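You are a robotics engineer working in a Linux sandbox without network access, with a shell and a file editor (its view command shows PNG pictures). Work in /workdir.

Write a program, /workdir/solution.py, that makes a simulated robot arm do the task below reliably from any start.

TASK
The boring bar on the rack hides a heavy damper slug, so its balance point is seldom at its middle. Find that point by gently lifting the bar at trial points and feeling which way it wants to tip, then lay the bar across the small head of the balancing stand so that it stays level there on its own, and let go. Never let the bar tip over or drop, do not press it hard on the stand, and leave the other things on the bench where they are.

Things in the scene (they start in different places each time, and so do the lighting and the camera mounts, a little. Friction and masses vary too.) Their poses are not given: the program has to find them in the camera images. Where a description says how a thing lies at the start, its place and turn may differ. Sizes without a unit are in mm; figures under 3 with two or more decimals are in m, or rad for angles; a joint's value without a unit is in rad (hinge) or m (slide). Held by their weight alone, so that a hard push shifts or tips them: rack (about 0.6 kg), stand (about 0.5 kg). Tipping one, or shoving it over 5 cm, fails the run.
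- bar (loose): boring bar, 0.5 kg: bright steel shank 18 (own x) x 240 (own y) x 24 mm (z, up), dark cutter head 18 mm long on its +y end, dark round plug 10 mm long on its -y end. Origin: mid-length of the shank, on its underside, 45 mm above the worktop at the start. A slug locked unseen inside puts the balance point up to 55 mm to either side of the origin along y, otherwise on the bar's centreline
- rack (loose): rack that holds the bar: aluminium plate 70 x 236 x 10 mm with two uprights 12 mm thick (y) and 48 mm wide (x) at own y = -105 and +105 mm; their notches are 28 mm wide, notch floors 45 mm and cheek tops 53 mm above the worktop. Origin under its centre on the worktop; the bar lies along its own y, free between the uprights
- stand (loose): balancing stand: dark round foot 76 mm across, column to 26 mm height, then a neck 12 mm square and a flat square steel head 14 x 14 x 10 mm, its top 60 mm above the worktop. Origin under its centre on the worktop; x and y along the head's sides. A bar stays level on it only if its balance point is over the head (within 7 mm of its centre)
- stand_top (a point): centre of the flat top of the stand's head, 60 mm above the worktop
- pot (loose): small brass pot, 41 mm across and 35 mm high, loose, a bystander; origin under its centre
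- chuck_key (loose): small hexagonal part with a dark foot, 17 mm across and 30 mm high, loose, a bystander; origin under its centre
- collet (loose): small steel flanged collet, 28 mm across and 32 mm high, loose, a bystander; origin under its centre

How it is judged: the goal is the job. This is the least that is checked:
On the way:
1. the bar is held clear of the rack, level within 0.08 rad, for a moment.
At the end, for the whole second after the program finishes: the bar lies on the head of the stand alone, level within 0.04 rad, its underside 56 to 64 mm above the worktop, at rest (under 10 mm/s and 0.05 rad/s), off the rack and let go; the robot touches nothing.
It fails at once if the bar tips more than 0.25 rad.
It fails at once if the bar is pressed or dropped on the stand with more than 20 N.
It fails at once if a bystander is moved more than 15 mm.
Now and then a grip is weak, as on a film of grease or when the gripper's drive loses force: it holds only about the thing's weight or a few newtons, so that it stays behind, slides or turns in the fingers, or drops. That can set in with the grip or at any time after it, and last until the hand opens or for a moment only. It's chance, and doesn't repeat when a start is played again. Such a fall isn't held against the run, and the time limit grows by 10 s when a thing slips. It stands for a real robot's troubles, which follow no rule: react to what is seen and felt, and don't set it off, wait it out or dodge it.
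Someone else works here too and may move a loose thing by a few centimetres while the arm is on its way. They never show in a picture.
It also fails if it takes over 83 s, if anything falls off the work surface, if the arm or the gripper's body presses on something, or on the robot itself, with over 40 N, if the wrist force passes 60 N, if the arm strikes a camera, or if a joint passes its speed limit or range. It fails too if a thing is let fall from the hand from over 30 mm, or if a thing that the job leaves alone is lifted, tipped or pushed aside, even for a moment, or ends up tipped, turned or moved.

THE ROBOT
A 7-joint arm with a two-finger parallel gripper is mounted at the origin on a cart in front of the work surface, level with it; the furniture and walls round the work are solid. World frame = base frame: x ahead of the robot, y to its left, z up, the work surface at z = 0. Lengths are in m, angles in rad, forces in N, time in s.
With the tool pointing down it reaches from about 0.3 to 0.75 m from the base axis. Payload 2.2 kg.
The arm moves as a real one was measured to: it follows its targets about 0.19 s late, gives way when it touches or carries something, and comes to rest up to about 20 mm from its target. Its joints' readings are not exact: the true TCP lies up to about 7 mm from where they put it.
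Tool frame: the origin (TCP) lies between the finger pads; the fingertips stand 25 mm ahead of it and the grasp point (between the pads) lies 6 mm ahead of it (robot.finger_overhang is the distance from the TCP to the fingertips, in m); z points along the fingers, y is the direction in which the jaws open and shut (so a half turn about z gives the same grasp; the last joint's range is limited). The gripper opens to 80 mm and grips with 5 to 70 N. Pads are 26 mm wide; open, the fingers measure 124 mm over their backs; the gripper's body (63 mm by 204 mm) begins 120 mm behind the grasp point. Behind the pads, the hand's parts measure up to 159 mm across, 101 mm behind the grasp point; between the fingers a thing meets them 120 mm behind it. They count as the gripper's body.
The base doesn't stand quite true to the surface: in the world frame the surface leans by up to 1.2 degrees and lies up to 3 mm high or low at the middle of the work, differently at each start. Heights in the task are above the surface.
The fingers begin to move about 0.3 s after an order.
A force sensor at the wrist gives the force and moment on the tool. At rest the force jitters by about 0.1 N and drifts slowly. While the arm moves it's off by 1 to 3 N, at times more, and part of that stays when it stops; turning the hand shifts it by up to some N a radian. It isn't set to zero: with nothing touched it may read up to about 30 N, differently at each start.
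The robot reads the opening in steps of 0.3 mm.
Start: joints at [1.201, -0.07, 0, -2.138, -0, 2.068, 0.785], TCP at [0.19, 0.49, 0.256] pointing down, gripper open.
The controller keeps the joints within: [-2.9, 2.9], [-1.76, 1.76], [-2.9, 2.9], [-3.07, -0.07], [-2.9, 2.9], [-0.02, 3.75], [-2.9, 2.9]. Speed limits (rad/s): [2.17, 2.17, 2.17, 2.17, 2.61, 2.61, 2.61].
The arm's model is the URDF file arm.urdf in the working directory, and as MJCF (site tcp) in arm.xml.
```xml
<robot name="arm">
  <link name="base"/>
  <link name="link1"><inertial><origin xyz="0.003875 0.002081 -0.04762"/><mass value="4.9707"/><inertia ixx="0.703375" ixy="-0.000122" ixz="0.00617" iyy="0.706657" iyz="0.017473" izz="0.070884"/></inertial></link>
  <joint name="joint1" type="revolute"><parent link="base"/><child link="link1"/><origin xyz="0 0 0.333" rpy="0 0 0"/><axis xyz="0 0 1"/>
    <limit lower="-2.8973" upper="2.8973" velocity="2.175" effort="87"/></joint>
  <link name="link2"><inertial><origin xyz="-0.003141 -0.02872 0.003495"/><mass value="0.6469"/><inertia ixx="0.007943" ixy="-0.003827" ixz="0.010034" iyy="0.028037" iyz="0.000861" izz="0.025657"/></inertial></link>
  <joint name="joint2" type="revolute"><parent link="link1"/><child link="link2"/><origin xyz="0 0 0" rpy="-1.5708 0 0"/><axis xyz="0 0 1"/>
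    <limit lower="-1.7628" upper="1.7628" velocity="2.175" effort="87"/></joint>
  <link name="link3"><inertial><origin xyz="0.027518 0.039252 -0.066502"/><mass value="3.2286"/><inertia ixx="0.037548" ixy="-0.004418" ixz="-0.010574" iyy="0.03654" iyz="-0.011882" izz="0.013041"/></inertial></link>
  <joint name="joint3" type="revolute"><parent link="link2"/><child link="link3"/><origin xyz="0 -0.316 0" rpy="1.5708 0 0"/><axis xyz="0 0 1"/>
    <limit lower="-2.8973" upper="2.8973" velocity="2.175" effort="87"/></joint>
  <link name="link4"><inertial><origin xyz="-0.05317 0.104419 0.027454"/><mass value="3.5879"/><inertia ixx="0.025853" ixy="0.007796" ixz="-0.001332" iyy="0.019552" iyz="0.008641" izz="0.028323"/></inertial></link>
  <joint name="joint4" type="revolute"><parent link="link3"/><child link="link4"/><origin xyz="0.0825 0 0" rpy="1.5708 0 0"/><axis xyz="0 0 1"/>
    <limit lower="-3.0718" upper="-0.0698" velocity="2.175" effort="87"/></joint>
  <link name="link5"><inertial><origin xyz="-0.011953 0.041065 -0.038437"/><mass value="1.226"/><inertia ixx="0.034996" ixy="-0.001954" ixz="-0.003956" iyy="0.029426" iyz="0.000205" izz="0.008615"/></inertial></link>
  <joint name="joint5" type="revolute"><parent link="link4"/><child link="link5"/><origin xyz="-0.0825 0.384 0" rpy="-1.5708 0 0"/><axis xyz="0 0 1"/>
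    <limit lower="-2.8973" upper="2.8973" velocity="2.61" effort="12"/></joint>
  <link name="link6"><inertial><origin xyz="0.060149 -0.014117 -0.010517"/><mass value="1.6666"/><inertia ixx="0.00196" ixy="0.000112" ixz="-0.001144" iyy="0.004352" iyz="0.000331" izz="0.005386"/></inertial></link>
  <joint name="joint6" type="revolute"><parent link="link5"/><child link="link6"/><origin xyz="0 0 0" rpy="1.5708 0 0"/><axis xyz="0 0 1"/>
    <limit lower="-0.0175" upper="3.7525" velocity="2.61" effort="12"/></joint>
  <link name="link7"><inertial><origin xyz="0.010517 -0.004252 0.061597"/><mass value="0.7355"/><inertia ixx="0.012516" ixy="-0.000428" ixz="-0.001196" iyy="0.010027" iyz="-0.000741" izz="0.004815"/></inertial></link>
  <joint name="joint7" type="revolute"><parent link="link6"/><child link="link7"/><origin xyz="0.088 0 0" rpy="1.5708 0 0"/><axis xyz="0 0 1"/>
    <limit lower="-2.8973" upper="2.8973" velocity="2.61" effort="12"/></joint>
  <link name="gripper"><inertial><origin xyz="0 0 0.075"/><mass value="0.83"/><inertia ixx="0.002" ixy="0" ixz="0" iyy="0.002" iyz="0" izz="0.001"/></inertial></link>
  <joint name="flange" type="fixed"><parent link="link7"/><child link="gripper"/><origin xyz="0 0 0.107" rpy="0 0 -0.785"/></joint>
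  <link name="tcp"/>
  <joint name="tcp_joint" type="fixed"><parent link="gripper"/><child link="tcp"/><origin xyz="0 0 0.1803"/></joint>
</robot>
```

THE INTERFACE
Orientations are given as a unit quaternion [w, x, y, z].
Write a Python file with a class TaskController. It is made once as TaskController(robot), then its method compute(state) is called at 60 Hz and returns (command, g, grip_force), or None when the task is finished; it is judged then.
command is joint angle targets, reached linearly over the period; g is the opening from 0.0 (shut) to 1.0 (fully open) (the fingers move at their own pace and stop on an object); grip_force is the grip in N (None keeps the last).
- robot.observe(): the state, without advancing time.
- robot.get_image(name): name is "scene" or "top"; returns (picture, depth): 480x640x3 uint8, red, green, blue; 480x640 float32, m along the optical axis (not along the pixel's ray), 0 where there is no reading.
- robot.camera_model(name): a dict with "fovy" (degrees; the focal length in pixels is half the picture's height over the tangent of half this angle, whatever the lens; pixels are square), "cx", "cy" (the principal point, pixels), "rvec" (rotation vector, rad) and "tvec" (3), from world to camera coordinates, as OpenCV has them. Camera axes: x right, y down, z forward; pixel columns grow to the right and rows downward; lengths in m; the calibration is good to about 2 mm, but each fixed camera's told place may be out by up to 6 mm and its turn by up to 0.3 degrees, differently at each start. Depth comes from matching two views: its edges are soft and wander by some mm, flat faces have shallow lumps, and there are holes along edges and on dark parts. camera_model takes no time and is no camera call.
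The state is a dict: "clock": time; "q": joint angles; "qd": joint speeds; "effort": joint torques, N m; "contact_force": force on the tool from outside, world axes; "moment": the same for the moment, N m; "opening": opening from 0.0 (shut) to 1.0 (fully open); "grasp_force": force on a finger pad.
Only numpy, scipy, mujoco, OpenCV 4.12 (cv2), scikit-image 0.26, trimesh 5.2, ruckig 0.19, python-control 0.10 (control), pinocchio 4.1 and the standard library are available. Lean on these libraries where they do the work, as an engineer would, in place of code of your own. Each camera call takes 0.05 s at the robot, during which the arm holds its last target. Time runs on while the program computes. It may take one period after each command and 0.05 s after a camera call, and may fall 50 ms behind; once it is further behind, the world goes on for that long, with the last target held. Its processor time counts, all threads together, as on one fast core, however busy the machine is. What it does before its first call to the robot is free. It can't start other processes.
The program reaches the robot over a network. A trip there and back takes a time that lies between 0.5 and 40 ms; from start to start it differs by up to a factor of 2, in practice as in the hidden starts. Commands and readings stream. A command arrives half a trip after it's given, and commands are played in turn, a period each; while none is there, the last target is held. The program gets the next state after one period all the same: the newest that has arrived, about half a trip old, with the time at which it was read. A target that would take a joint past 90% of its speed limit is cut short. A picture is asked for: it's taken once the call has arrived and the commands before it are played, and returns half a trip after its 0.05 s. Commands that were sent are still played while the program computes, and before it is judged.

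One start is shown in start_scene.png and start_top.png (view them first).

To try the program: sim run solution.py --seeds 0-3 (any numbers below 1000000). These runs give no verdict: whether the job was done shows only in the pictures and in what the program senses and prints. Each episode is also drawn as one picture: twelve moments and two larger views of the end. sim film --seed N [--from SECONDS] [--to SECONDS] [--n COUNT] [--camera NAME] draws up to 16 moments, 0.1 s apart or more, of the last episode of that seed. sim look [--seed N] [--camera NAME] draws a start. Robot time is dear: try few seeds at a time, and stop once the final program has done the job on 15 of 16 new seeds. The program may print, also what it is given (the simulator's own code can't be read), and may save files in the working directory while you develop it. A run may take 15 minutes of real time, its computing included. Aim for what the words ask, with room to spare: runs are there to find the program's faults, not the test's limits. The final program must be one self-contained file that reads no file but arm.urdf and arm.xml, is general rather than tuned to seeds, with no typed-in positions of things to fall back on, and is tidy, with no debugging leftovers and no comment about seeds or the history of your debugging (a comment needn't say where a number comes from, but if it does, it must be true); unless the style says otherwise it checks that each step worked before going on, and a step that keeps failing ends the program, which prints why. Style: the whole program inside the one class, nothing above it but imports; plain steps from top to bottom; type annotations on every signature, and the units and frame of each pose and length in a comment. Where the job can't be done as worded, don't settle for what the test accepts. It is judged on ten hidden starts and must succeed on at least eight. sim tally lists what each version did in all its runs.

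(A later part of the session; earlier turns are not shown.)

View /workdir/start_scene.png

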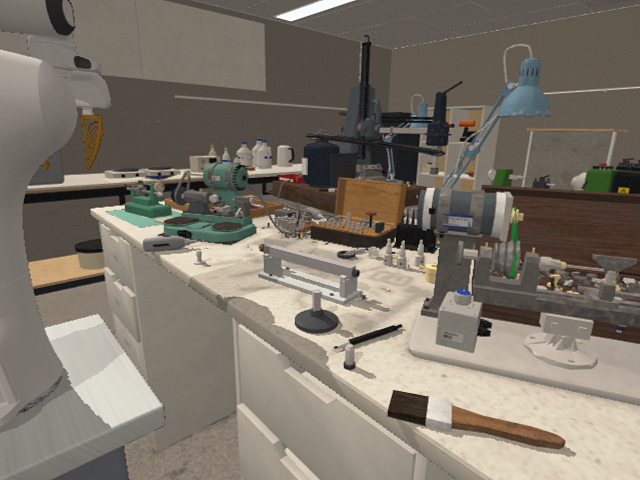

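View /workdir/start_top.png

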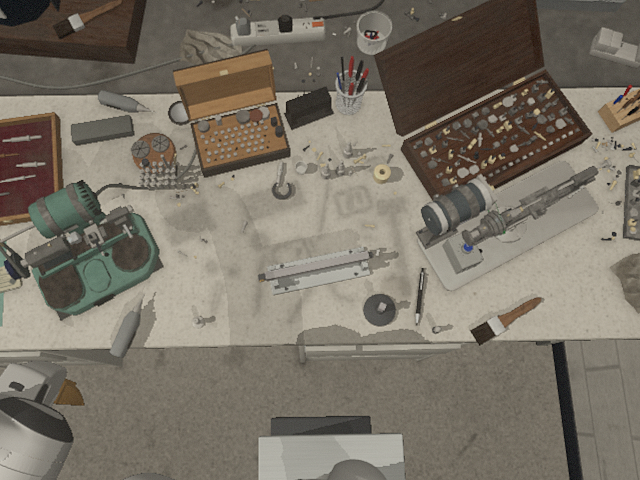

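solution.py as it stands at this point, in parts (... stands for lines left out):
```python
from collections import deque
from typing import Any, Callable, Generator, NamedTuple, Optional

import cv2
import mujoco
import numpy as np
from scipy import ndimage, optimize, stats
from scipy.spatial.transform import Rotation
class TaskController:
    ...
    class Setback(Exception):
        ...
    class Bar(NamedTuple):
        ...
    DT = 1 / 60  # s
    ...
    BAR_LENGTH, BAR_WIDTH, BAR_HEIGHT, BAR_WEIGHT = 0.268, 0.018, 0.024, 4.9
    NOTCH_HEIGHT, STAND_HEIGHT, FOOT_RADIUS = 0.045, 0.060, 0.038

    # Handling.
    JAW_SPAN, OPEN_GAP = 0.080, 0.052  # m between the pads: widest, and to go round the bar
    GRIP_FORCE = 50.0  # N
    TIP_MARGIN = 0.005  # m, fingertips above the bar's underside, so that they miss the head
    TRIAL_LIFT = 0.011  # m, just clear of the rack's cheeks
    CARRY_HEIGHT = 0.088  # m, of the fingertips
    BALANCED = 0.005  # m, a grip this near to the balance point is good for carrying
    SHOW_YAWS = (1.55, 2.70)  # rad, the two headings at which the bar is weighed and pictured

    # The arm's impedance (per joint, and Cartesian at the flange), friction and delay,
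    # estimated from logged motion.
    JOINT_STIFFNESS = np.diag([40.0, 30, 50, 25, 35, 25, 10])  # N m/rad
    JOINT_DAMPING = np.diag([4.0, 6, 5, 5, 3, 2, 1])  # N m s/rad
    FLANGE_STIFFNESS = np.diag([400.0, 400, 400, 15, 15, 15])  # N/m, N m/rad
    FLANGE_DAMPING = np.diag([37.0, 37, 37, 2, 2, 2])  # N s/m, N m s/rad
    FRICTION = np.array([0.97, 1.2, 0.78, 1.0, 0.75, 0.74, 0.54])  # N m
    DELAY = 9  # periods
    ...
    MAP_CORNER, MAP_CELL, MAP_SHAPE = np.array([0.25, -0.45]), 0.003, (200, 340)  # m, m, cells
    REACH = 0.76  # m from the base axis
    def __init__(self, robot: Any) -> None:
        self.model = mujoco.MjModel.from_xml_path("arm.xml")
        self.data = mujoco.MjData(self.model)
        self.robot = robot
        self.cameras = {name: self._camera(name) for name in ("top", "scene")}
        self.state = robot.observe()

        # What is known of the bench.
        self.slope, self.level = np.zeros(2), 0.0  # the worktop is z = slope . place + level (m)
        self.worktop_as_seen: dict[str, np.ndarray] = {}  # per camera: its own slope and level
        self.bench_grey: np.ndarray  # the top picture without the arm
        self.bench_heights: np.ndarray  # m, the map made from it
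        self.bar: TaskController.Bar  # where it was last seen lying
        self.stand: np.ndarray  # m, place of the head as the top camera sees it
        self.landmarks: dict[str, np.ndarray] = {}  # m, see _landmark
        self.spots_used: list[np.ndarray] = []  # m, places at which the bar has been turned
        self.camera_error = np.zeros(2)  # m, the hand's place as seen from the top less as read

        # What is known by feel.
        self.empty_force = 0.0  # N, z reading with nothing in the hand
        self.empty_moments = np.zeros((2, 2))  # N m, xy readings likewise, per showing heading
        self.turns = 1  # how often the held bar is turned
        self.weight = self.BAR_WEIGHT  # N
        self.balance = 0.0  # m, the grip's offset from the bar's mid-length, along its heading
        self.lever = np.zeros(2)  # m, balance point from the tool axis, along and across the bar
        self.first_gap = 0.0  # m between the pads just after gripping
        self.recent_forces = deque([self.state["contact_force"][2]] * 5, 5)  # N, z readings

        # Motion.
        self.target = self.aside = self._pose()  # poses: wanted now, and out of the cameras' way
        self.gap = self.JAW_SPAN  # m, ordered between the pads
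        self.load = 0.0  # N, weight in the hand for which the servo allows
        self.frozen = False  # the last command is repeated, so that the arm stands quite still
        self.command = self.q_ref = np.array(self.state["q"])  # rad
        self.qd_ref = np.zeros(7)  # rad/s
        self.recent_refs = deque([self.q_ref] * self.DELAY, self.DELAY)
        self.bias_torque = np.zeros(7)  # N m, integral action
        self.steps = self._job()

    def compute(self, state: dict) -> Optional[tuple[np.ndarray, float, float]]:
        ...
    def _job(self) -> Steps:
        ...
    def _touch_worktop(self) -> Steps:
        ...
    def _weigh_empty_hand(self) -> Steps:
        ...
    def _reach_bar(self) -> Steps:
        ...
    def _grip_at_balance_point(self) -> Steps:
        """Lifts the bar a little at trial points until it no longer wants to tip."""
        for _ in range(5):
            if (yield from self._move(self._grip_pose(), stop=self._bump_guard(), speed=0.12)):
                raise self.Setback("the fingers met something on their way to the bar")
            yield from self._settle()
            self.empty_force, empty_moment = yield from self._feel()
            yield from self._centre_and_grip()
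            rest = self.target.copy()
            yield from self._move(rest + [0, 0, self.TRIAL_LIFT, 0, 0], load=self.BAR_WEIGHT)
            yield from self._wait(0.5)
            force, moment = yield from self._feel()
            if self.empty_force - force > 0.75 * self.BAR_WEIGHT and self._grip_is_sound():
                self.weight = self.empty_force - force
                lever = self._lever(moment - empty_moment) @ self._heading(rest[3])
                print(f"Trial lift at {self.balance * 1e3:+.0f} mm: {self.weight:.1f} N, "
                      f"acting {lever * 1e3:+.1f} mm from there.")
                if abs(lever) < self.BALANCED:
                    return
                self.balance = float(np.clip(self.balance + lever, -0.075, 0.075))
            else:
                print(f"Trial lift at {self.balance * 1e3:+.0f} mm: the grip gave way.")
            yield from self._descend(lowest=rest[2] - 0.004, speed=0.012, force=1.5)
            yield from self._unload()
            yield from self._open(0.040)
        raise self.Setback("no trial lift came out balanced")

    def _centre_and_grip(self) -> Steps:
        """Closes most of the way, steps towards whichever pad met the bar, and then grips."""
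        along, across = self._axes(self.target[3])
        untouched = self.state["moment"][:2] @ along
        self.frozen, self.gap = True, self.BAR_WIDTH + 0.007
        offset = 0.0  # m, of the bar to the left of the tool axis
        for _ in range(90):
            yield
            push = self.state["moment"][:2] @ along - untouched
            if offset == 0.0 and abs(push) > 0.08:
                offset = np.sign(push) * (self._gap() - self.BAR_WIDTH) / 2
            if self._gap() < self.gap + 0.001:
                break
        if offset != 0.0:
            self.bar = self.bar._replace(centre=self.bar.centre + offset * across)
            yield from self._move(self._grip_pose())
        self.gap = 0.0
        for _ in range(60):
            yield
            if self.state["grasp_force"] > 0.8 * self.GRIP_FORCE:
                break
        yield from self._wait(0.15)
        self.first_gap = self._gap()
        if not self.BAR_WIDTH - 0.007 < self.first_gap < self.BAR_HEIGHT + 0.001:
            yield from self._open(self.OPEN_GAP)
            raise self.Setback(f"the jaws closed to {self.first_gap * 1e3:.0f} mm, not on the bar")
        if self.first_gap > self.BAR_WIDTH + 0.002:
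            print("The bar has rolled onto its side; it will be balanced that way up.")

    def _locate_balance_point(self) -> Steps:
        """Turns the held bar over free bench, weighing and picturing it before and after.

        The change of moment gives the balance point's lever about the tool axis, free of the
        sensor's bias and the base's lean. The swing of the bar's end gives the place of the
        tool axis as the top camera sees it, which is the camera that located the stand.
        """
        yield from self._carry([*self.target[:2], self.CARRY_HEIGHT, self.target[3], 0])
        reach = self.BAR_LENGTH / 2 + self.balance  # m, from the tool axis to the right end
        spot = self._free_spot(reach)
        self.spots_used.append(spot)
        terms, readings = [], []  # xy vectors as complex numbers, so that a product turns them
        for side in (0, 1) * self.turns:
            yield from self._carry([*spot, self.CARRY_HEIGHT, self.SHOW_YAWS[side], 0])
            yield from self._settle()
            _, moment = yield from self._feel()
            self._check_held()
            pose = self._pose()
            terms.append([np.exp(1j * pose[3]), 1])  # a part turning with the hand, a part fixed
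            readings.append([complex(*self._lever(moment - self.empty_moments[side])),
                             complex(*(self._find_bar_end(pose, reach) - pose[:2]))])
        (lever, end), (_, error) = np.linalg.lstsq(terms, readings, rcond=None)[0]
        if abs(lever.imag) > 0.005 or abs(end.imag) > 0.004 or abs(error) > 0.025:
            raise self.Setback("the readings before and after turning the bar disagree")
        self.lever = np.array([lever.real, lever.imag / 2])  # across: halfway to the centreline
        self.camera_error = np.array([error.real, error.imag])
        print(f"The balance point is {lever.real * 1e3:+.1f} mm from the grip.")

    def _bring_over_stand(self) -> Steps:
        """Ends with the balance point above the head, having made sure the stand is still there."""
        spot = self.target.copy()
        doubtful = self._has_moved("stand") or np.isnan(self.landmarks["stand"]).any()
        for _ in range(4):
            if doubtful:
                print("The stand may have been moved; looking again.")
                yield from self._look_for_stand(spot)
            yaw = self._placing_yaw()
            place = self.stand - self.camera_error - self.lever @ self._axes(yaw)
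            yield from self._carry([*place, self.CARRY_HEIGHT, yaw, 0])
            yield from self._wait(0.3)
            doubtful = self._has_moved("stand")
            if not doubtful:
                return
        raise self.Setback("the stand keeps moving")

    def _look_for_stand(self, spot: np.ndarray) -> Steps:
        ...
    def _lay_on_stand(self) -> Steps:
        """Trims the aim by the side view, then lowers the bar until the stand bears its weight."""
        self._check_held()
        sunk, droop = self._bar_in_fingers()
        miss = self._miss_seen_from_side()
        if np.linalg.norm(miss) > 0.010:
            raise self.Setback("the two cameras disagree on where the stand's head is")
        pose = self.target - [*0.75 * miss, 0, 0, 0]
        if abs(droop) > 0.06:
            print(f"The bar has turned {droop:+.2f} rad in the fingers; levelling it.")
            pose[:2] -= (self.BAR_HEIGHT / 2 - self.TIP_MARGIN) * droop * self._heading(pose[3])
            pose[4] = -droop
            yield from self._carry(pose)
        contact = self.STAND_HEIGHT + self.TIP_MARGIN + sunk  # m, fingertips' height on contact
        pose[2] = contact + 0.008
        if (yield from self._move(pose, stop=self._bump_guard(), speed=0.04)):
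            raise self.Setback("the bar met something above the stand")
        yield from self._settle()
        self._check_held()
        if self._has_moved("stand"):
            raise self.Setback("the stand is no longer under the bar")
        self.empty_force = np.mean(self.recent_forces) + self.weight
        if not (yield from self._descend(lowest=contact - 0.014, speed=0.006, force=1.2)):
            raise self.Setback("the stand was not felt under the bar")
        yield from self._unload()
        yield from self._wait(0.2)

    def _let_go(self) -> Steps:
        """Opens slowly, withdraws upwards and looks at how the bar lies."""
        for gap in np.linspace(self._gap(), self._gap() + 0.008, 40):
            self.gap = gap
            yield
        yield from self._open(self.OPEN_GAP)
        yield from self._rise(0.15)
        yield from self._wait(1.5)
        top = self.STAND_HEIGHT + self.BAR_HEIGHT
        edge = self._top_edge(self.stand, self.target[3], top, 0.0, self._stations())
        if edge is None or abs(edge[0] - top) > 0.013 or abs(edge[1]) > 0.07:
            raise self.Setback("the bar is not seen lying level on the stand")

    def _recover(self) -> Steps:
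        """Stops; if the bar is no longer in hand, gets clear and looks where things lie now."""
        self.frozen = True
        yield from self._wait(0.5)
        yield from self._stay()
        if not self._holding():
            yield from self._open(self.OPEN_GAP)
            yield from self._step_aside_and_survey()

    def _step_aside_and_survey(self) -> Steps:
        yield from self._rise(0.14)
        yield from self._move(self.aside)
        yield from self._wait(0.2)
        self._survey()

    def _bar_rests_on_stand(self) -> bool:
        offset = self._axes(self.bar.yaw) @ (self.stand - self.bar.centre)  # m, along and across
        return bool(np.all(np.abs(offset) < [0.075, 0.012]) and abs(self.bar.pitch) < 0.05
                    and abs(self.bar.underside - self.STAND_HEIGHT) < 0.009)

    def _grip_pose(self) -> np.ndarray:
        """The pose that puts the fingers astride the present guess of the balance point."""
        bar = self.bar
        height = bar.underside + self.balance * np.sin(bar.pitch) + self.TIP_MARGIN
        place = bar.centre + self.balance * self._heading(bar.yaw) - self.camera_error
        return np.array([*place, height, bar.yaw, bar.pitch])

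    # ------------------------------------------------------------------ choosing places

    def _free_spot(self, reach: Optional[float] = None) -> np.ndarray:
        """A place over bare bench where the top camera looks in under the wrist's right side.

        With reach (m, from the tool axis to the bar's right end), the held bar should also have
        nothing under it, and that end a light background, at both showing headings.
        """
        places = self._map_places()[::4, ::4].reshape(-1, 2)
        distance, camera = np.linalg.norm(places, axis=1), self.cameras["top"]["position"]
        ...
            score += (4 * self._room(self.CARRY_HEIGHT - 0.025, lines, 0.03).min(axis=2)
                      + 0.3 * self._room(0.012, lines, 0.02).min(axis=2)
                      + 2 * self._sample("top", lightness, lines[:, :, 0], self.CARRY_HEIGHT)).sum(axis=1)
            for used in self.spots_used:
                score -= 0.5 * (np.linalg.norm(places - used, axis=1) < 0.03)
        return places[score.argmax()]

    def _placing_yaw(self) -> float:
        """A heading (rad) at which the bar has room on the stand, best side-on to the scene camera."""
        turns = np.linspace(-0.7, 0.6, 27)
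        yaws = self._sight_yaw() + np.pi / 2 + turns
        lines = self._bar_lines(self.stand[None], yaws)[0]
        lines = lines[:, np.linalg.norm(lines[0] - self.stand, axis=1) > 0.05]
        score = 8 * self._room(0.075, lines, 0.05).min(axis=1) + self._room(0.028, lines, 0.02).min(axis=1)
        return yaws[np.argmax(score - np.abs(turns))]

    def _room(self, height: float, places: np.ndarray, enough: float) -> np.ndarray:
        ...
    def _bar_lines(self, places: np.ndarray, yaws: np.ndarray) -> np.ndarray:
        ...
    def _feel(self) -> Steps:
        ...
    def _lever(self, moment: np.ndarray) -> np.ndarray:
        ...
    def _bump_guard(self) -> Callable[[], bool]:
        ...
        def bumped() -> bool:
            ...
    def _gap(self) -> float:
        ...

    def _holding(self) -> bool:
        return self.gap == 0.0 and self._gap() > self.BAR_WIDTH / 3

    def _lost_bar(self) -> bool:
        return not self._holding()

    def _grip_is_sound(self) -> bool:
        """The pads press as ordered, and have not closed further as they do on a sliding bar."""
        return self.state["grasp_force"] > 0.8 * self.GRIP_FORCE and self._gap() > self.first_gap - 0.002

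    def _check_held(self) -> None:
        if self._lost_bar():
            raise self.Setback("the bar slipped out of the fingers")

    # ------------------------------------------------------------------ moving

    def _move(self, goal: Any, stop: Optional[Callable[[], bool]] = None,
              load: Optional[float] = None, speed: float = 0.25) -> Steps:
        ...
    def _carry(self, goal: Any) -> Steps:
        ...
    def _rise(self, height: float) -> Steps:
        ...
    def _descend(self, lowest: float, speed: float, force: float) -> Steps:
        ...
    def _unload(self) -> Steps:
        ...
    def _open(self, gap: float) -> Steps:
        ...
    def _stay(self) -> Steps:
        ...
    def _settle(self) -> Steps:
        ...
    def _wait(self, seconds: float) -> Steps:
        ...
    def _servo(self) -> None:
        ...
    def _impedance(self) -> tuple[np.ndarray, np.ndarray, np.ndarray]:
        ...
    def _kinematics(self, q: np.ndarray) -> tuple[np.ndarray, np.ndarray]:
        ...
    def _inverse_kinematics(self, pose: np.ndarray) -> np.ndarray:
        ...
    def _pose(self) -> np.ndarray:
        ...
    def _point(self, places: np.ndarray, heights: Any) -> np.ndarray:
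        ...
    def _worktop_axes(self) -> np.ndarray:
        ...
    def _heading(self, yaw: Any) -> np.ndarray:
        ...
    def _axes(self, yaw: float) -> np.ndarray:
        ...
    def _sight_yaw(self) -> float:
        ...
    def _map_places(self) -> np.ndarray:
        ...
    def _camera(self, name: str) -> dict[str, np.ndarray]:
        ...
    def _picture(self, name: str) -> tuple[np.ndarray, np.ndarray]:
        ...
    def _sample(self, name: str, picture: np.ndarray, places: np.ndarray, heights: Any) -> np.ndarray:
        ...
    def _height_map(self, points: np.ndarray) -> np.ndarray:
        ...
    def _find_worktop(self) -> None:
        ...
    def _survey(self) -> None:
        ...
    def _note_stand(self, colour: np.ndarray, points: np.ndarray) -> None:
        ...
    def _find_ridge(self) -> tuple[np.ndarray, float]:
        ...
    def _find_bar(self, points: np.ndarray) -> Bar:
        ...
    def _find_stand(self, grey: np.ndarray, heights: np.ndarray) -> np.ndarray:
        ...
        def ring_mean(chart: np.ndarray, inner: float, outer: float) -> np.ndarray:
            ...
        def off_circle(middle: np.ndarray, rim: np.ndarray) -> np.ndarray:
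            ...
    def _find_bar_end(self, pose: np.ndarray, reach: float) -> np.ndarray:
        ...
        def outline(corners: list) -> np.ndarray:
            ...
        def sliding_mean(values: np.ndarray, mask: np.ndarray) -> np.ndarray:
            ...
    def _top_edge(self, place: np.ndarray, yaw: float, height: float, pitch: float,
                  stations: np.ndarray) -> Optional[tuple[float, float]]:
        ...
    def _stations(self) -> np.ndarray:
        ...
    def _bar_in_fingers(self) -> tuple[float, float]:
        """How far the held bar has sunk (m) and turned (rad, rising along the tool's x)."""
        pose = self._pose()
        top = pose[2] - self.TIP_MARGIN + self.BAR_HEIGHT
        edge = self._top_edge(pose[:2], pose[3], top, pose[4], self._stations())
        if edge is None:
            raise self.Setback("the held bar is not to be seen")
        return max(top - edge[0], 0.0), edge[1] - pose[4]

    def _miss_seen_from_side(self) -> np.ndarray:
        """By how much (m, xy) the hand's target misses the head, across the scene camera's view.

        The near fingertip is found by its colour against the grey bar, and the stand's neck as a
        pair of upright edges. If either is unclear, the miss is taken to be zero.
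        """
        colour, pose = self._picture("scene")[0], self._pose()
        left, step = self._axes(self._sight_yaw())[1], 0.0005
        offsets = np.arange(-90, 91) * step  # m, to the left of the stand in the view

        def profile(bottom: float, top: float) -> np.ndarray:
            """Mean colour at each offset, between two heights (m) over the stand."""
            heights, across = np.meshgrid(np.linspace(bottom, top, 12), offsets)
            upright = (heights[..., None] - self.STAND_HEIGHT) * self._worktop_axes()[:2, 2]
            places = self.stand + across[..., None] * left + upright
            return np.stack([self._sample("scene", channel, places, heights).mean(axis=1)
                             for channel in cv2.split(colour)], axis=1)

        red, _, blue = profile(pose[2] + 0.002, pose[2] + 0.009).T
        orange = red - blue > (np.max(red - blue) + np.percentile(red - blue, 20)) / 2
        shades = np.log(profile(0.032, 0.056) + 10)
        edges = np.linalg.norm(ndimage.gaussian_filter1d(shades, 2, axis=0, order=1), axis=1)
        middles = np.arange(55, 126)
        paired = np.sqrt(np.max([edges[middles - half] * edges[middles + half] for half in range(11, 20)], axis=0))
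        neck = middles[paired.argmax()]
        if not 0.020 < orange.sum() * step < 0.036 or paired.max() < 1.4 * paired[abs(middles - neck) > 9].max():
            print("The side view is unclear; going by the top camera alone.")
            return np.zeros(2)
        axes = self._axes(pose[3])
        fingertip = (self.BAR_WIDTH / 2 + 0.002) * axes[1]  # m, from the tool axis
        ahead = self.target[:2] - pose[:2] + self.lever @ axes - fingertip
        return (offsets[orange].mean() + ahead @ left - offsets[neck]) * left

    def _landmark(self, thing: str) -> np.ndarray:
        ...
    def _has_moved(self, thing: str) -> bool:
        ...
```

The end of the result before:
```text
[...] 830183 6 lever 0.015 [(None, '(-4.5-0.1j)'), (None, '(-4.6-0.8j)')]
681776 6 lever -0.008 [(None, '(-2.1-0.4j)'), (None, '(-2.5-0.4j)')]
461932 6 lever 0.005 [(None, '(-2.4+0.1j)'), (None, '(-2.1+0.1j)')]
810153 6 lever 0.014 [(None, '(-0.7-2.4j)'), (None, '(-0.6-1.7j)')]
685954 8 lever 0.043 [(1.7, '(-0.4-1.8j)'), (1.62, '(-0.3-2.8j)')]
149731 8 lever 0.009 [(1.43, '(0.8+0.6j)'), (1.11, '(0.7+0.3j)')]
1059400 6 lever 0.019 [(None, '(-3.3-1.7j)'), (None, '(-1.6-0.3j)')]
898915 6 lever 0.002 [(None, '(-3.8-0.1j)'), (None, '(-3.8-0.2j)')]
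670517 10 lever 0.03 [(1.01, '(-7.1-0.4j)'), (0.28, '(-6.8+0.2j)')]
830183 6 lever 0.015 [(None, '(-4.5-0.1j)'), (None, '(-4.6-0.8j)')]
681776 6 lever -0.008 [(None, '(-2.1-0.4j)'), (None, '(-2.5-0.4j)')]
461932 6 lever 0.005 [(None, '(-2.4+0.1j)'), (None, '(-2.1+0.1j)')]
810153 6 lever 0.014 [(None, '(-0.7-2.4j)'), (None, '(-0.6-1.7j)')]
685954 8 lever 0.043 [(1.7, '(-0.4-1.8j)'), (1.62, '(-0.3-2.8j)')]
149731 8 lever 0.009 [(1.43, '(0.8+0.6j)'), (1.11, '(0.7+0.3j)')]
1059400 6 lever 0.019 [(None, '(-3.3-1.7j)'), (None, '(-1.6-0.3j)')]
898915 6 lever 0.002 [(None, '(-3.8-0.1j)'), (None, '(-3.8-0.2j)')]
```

```bash
cd /workdir; python - <<'E'
exec(open('dev/ed.py').read())
rep("BALANCED = 0.005 ","BALANCED = 0.008 ")
rep("self.lever = np.zeros(2)  # m, balance point from the tool axis, along and across the bar","self.lever = 0.0  # m, the balance point's offset from the grip, likewise")
rep("abs(lever.imag) > 0.005","abs(lever.imag) > 0.007")
rep('''        self.lever = np.array([lever.real, lever.imag / 2])  # across: halfway to the centreline
        self.camera_error = np.array([error.real, error.imag])
        print(f"The balance point is {lever.real * 1e3''','''        self.lever, self.camera_error = lever.real, np.array([error.real, error.imag])
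        print(f"The balance point is {self.lever * 1e3''')
rep("self.lever @ self._axes(yaw)","self.lever * self._heading(yaw)")
rep('''        axes = self._axes(pose[3])
        fingertip = (self.BAR_WIDTH / 2 + 0.002) * axes[1]  # m, from the tool axis
        ahead = self.target[:2] - pose[:2] + self.lever @ axes - fingertip
        return (offsets[orange].mean() + ahead @ left - offsets[neck]) * left''','''        to_balance_point = [self.lever, -self.BAR_WIDTH / 2 - 0.002] @ self._axes(pose[3])  # m, xy
        to_target = self.target[:2] - pose[:2]
        return (offsets[orange].mean() + (to_balance_point + to_target) @ left - offsets[neck]) * left''')
save()
E
sed -i 's/c.lever\[0\]/c.lever/' dev/ev.py
cat > dev/x4.py <<'E'

_B2=TaskController
class TaskController(_B2):
    once=False
    def _locate_balance_point(self):
        if not self.once:
            self.once=True;t=self.target.copy()
            yield from self._carry([*t[:2],.088,t[3],0])
            if MODE==0:
                p=np.array([.5,.26]);yaw=2.3
                yield from self._carry([*p,.088,yaw,0]);yield from self._carry([*p,.015,yaw,0]);yield from self._descend(-.005,.012,1.5)
            else:
                u=self._heading(t[3]);p=self.bar.centre+u*(.111+.085+self.balance);pitch=-.2
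                h=.045-(.085+self.balance)*.2+.005
                yield from self._carry([*p,.088,t[3],0]);yield from self._carry([*p,h+.014,t[3],pitch]);yield from self._descend(h-.008,.012,1.5)
            yield from self._unload();yield from self._open(.05)
            raise self.Setback('DEV: put down')
        yield from super()._locate_balance_point()
E
for m in "0 4" "1 3"; do set -- $m; (cat solution.py; echo "EVAL=0;MODE=$1"; cat dev/wrap.py dev/x4.py) > dev/run.py; sim run dev/run.py --seeds $2; done
```

```text
seed 4: ran (73.38 s, 0.42 s of it while the program computed)
  peaks (forces smoothed over 0.04 s; joint_speed as a share of its limit): {'wrist_N': 6.24, 'joint_speed': 0.75}
  printed:
      bar [0.419 0.044 0.045 1.548 0.   ]
    Trial lift at +0 mm: the grip gave way.
    Trial lift at +0 mm: 5.4 N, acting +24.5 mm from there.
    Trial lift at +25 mm: 5.2 N, acting +0.5 mm from there.
    Setback at 42.2 s: DEV: put down.
      bar [0.509 0.236 0.    2.273 0.   ]
    Trial lift at +25 mm: 4.9 N, acting -0.6 mm from there.
    The balance point is -3.4 mm from the grip.
      in fingers [0.003 0.01 ]
      miss 5.6 lever -3.4 cam [-9.4 -1.5] turns 1 yaw off 0.0
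    finished at 71.8
    Done: the bar lies level on the stand.
    log 810153
seed 4 drawn, picture: /workdir/pics/film_24_4.png
1 run
seed 3: ran (66.15 s, 0.42 s of it while the program computed)
  peaks (forces smoothed over 0.04 s; joint_speed as a share of its limit): {'wrist_N': 6.09, 'joint_speed': 0.76}; upsets: ['stand was moved 25 mm at 3.4 s']
  printed:
      bar [ 0.59  -0.061  0.045  1.502  0.   ]
    Trial lift at +0 mm: 5.2 N, acting +10.6 mm from there.
    Trial lift at +11 mm: 4.7 N, acting +0.6 mm from there.
    Setback at 35.2 s: DEV: put down.
      bar [ 0.601  0.137  0.026  1.526 -0.22 ]
    Trial lift at +11 mm: 4.9 N, acting -6.1 mm from there.
    The balance point is -6.5 mm from the grip.
      in fingers [ 0.001 -0.007]
      miss -1.4 lever -6.5 cam [-6.2 -4.9] turns 1 yaw off 0.0
    finished at 64.6083
    Done: the bar lies level on the stand.
    log 461932
seed 3 drawn, picture: /workdir/pics/film_25_3.png
1 run
```

View /workdir/pics/film_25_3.png

View /workdir/pics/film_24_4.png

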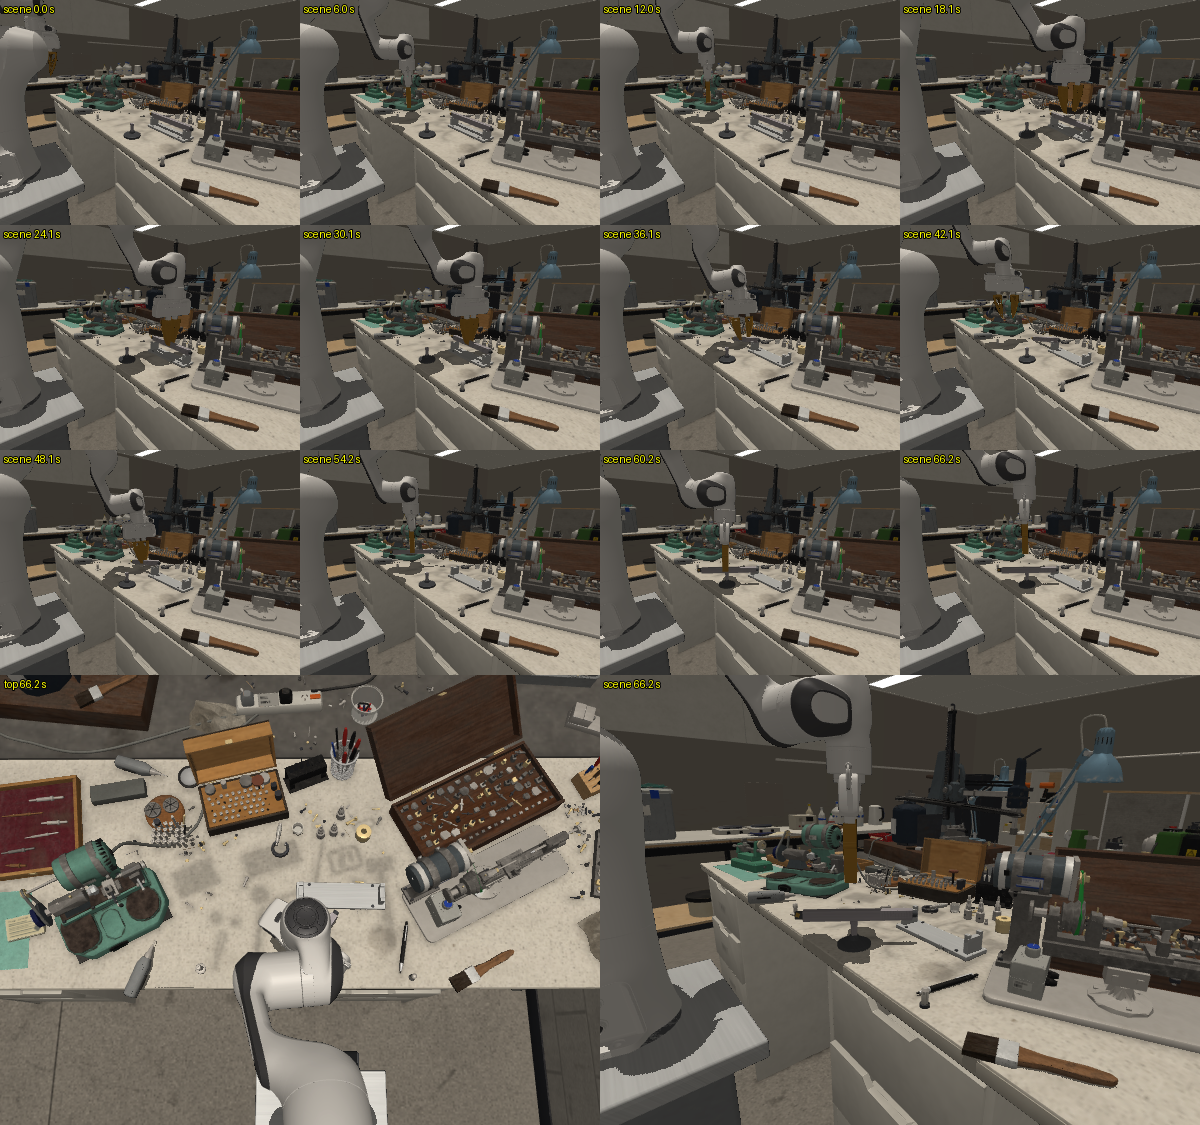

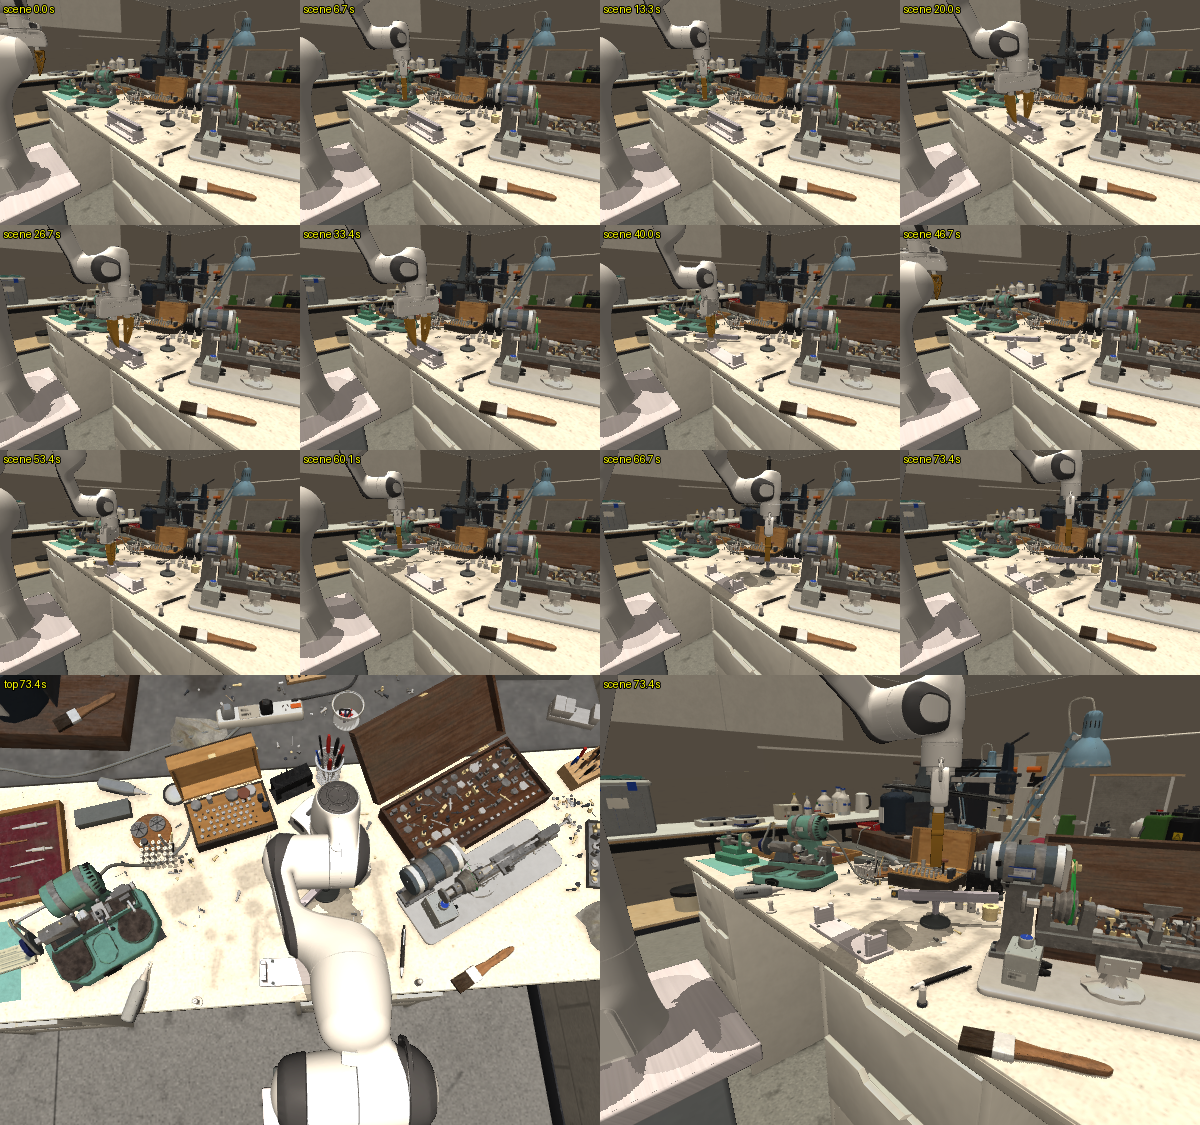

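```bash
cd /workdir; python - <<'E'
exec(open('dev/ed.py').read())
rep("np.linalg.norm(miss) > 0.010","np.linalg.norm(miss) > 0.013")
rep("0.75 * miss","0.8 * miss")
rep("yield from self._wait(1.5)","yield from self._wait(2.0)")
rep('''            self._check_held()
            pose = self._pose()
            terms''','''            if not self._gripping_firmly():
                raise self.Setback("the grip has given way")
            pose = self._pose()
            terms''')
rep('''        (lever, end), (_, error) = np''','''        if abs(self._bar_in_fingers()[1]) > self.SKEWED:
            raise self.Setback("the bar has turned in the fingers")
        (lever, end), (_, error) = np''')
rep("    SHOW_YAWS = (","    SKEWED = 0.10  # rad, a bar turned this far in the fingers is gripped afresh\n    SHOW_YAWS = (")
rep('''            if self.empty_force - force > 0.75 * self.BAR_WEIGHT and self._grip_is_sound():
''','''            slid = self._gap() < self.first_gap - 0.002  # the pads close as it nears their tips
            if self.empty_force - force > 0.75 * self.BAR_WEIGHT and self._gripping_firmly() and not slid:
''')
between("    def _grip_is_sound","    def _check_held",'''    def _gripping_firmly(self) -> bool:
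        return self._holding() and self.state["grasp_force"] > 0.9 * self.GRIP_FORCE

''')
between("    def _recover","    def _step_aside_and_survey",'''    def _recover(self) -> Steps:
        """Stops; then renews a poor grip, or, if the bar is gone, looks where things lie now."""
        self.frozen = True
        yield from self._wait(0.5)
        yield from self._stay()
        if not self._holding():
            yield from self._open(self.OPEN_GAP)
            yield from self._step_aside_and_survey()
            return
        yield from self._carry([*self.target[:2], self.CARRY_HEIGHT, *self.target[3:]])
        yield from self._carry([*self._clear_lane()[0], self.CARRY_HEIGHT, self.SHOW_YAWS[1], 0])
        yield from self._wait(0.2)
        sunk, droop = self._bar_in_fingers()
        if abs(droop) > 0.8 * self.SKEWED or not self._gripping_firmly():
            yield from self._regrip_on_bench(sunk, droop)

    def _regrip_on_bench(self, sunk: float, droop: float) -> Steps:
        """Lays down the bar, sunk (m) and turned by droop (rad) in the fingers, and takes it afresh."""
        print("Laying the bar on the bench to grip it afresh.")
        place, yaw = self._clear_lane()
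        yield from self._carry([*place, self.CARRY_HEIGHT, yaw, -droop])
        yield from self._move([*place, sunk + 0.020, yaw, -droop], stop=self._bump_guard(), speed=0.08)
        yield from self._wait(0.3)
        self._check_held()
        self.empty_force = np.mean(self.recent_forces) + self.weight
        yield from self._descend(lowest=-0.002, speed=0.012, force=1.5)
        yield from self._unload()
        yield from self._open(0.040)
        self.bar = self.Bar(place + self.camera_error - self.balance * self._heading(yaw), 0.0, yaw, 0.0)
        yield from self._grip_at_balance_point()

''')
rep('''    def _placing_yaw''','''    def _clear_lane(self) -> tuple[np.ndarray, float]:
        """A place near the free spot, and a heading (rad), at which the bar can lie on bare bench."""
        shifts = np.dstack(np.mgrid[-3:4, -3:4]).reshape(-1, 2) * 0.015  # m
        places, yaws = self._free_spot() + shifts, np.linspace(1.3, 2.9, 17)
        room = self._room(0.009, self._bar_lines(places, yaws), 0.05).min(axis=2)
        score = room - 0.1 * np.abs(yaws - self.SHOW_YAWS[1])
        best_place, best_yaw = np.unravel_index(score.argmax(), score.shape)
        return places[best_place], yaws[best_yaw]

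    def _placing_yaw''')
between('''        top = pose[2] - self.TIP_MARGIN + self.BAR_HEIGHT
        edge = self._top_edge(pose[:2]''',"    def _miss_seen",'''        top, pitch = pose[2] - self.TIP_MARGIN + self.BAR_HEIGHT, pose[4]
        for _ in range(3):  # a steep bar runs out of the band searched, so search again along it
            edge = self._top_edge(pose[:2], pose[3], top, pitch, self._stations())
            if edge is None:
                raise self.Setback("the held bar is not to be seen")
            change, pitch = edge[1] - pitch, edge[1]
            if abs(change) < 0.08:
                break
        return max(top - edge[0], 0.0), pitch - pose[4]

''')
save()
E
cat > dev/x5.py <<'E'

_B2=TaskController
class TaskController(_B2):
    n=0
    def _grip_pose(self):
        p=super()._grip_pose()
        if self.bar.underside>.02 and self.balance!=0:p[4]=.17
        elif self.balance!=0:p[4]=-.08
        return p
E
(cat solution.py; echo "EVAL=1"; cat dev/wrap.py dev/x5.py) > dev/run.py; sim run dev/run.py --seeds 2
```

```text
seed 2: stopped at 93.01 s: out of time (93.01 s, 0.13 s of it while the program computed)
  peaks (forces smoothed over 0.04 s; joint_speed as a share of its limit): {'wrist_N': 6.08, 'joint_speed': 0.72}; upsets: ['stand was moved 19 mm at 2.6 s']
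  printed:
      bar [0.55  0.031 0.045 1.385 0.   ]
    Trial lift at +0 mm: 4.9 N, acting +17.7 mm from there.
    Trial lift at +18 mm: 4.8 N, acting +1.1 mm from there.
      in fingers [ 0.005 -0.143]
    Setback at 35.6 s: the bar has turned in the fingers.
      in fingers [ 0.007 -0.134]
    Laying the bar on the bench to grip it afresh.
    Trial lift at +18 mm: 4.8 N, acting -0.2 mm from there.
      in fingers [0.004 0.117]
    Setback at 54.1 s: the bar has turned in the fingers.
      in fingers [0.005 0.087]
    Laying the bar on the bench to grip it afresh.
    Trial lift at +18 mm: 5.2 N, acting +0.7 mm from there.
      in fingers [0.002 0.11 ]
    Setback at 72.8 s: the bar has turned in the fingers.
      in fingers [0.004 0.098]
    Laying the bar on the bench to grip it afresh.
    Trial lift at +18 mm: 4.8 N, acting +1.5 mm from there.
      in fingers [0.002 0.106]
    Setback at 91.5 s: the bar has turned in the fingers.
seed 2 drawn, picture: /workdir/pics/film_26_2.png
1 run
```

```bash
cd /workdir; sed -i 's/SKEWED = 0.10 /SKEWED = 0.12 /' solution.py; sed -i 's/p\[4\]=.17/p[4]=.095/; s/p\[4\]=-.08/pass/' dev/x5.py; (cat solution.py; echo "EVAL=1"; cat dev/wrap.py dev/x5.py) > dev/run.py; sim run dev/run.py --seeds 2; cd dev; python ev.py 681776; python -m pyflakes ../solution.py 2>&1 | head -3; awk 'length>112' ../solution.py
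```

View /workdir/dev/b.png

```text
seed 2: ran (51.77 s, 0.23 s of it while the program computed)
  peaks (forces smoothed over 0.04 s; joint_speed as a share of its limit): {'wrist_N': 5.56, 'joint_speed': 0.83}; upsets: ['stand was moved 19 mm at 2.7 s']
  printed:
      bar [0.55  0.031 0.045 1.385 0.   ]
    Trial lift at +0 mm: 4.9 N, acting +17.8 mm from there.
    Trial lift at +18 mm: 4.9 N, acting +1.5 mm from there.
      in fingers [ 0.    -0.073]
    The balance point is -2.3 mm from the grip.
    The stand may have been moved; looking again.
      in fingers [ 0.003 -0.099]
      miss 2.5 lever -2.3 cam [3.6 3.8] turns 1 yaw off 0.0
    The bar has turned -0.10 rad in the fingers; levelling it.
    finished at 47.375
    Done: the bar lies level on the stand.
    log 681776
seed 2 drawn, picture: /workdir/pics/film_27_2.png
1 run
681776 across at head 1.1291323219635518 along err 0.15947589865874906 len 239.00000000000003 ends [-138.8    2. ] [100.2   0.5]
        paired = np.sqrt(np.max([edges[middles - half] * edges[middles + half] for half in range(11, 20)], axis=0))
        if not 0.020 < orange.sum() * step < 0.036 or paired.max() < 1.4 * paired[abs(middles - neck) > 9].max():
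```

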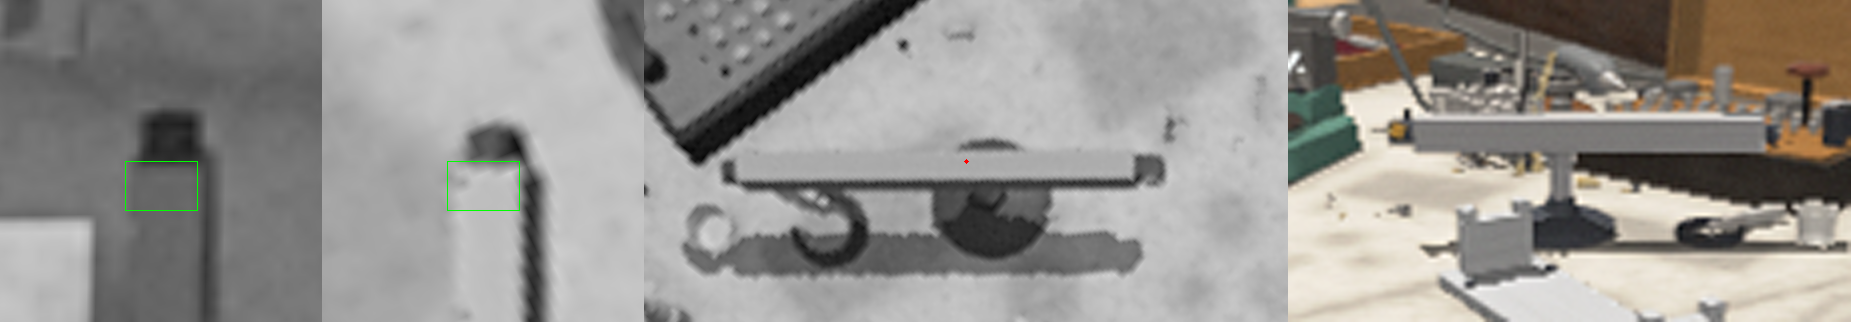

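```bash
cd /workdir; python - <<'E'
exec(open('dev/ed.py').read())
between("        paired = np.sqrt",'            print("The side view','''        paired = np.max([edges[middles - half] * edges[middles + half] for half in range(11, 20)], axis=0)
        neck = middles[paired.argmax()]
        rival = paired[np.abs(middles - neck) > 9].max()
        if paired.max() < 2 * rival or not 0.020 < orange.sum() * step < 0.036:
''')
rep("from collections import deque\n","from collections import deque\n")
rep('''        self.first_gap = 0.0  # m between the pads just after gripping
''','')
rep("            yield from self._centre_and_grip()\n","            yield from self._centre_and_grip()\n            first_gap = self._gap()\n")
rep("self._gap() < self.first_gap - 0.002","self._gap() < first_gap - 0.002")
s=s.replace("self.first_gap","gap")
save()
E
grep -n "gap = self._gap()" solution.py; sim run solution.py --seeds 100-103
```

```text
189:            first_gap = self._gap()
232:        gap = self._gap()
seed 100: ran (49.65 s, 0.14 s of it while the program computed)
  peaks (forces smoothed over 0.04 s; joint_speed as a share of its limit): {'wrist_N': 5.58, 'joint_speed': 0.78}
  printed:
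    Trial lift at +0 mm: 5.0 N, acting +17.2 mm from there.
    Trial lift at +17 mm: 5.0 N, acting -0.5 mm from there.
    The balance point is -1.9 mm from the grip.
    The side view is unclear; going by the top camera alone.
    Done: the bar lies level on the stand.
seed 101: ran (54.7 s, 0.14 s of it while the program computed)
  peaks (forces smoothed over 0.04 s; joint_speed as a share of its limit): {'wrist_N': 5.7, 'joint_speed': 0.76}
  printed:
    Trial lift at +0 mm: 5.0 N, acting -49.8 mm from there.
    Trial lift at -50 mm: 5.2 N, acting +0.7 mm from there.
    The balance point is -1.6 mm from the grip.
    Done: the bar lies level on the stand.
seed 102: ran (41.61 s, 0.15 s of it while the program computed)
  peaks (forces smoothed over 0.04 s; joint_speed as a share of its limit): {'wrist_N': 5.72, 'joint_speed': 0.72}; upsets: ['stand was moved 26 mm at 2.3 s']
  printed:
    Trial lift at +0 mm: 5.3 N, acting -1.5 mm from there.
    The balance point is -4.9 mm from the grip.
    The stand may have been moved; looking again.
    Done: the bar lies level on the stand.
seed 103: stopped at 83.00 s: out of time (83.0 s, 0.29 s of it while the program computed)
  peaks (forces smoothed over 0.04 s; joint_speed as a share of its limit): {'wrist_N': 5.8, 'joint_speed': 0.75}; upsets: ['stand was moved 18 mm at 17.0 s']
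  printed:
    Trial lift at +0 mm: 5.1 N, acting +41.8 mm from there.
    Trial lift at +42 mm: 4.5 N, acting -1.2 mm from there.
    The balance point is -4.5 mm from the grip.
    The stand may have been moved; looking again.
    Setback at 53.2 s: the bar is not seen lying level on the stand.
    The bar has rolled onto its side; it will be balanced that way up.
    Trial lift at +42 mm: 4.9 N, acting +8.6 mm from there.
    The bar has rolled onto its side; it will be balanced that way up.
    Trial lift at +50 mm: 4.6 N, acting -0.7 mm from there.
seed 100 drawn, picture: /workdir/pics/film_31_100.png
seed 101 drawn, picture: /workdir/pics/film_31_101.png
seed 102 drawn, picture: /workdir/pics/film_31_102.png
seed 103 drawn, picture: /workdir/pics/film_31_103.png
4 run
```

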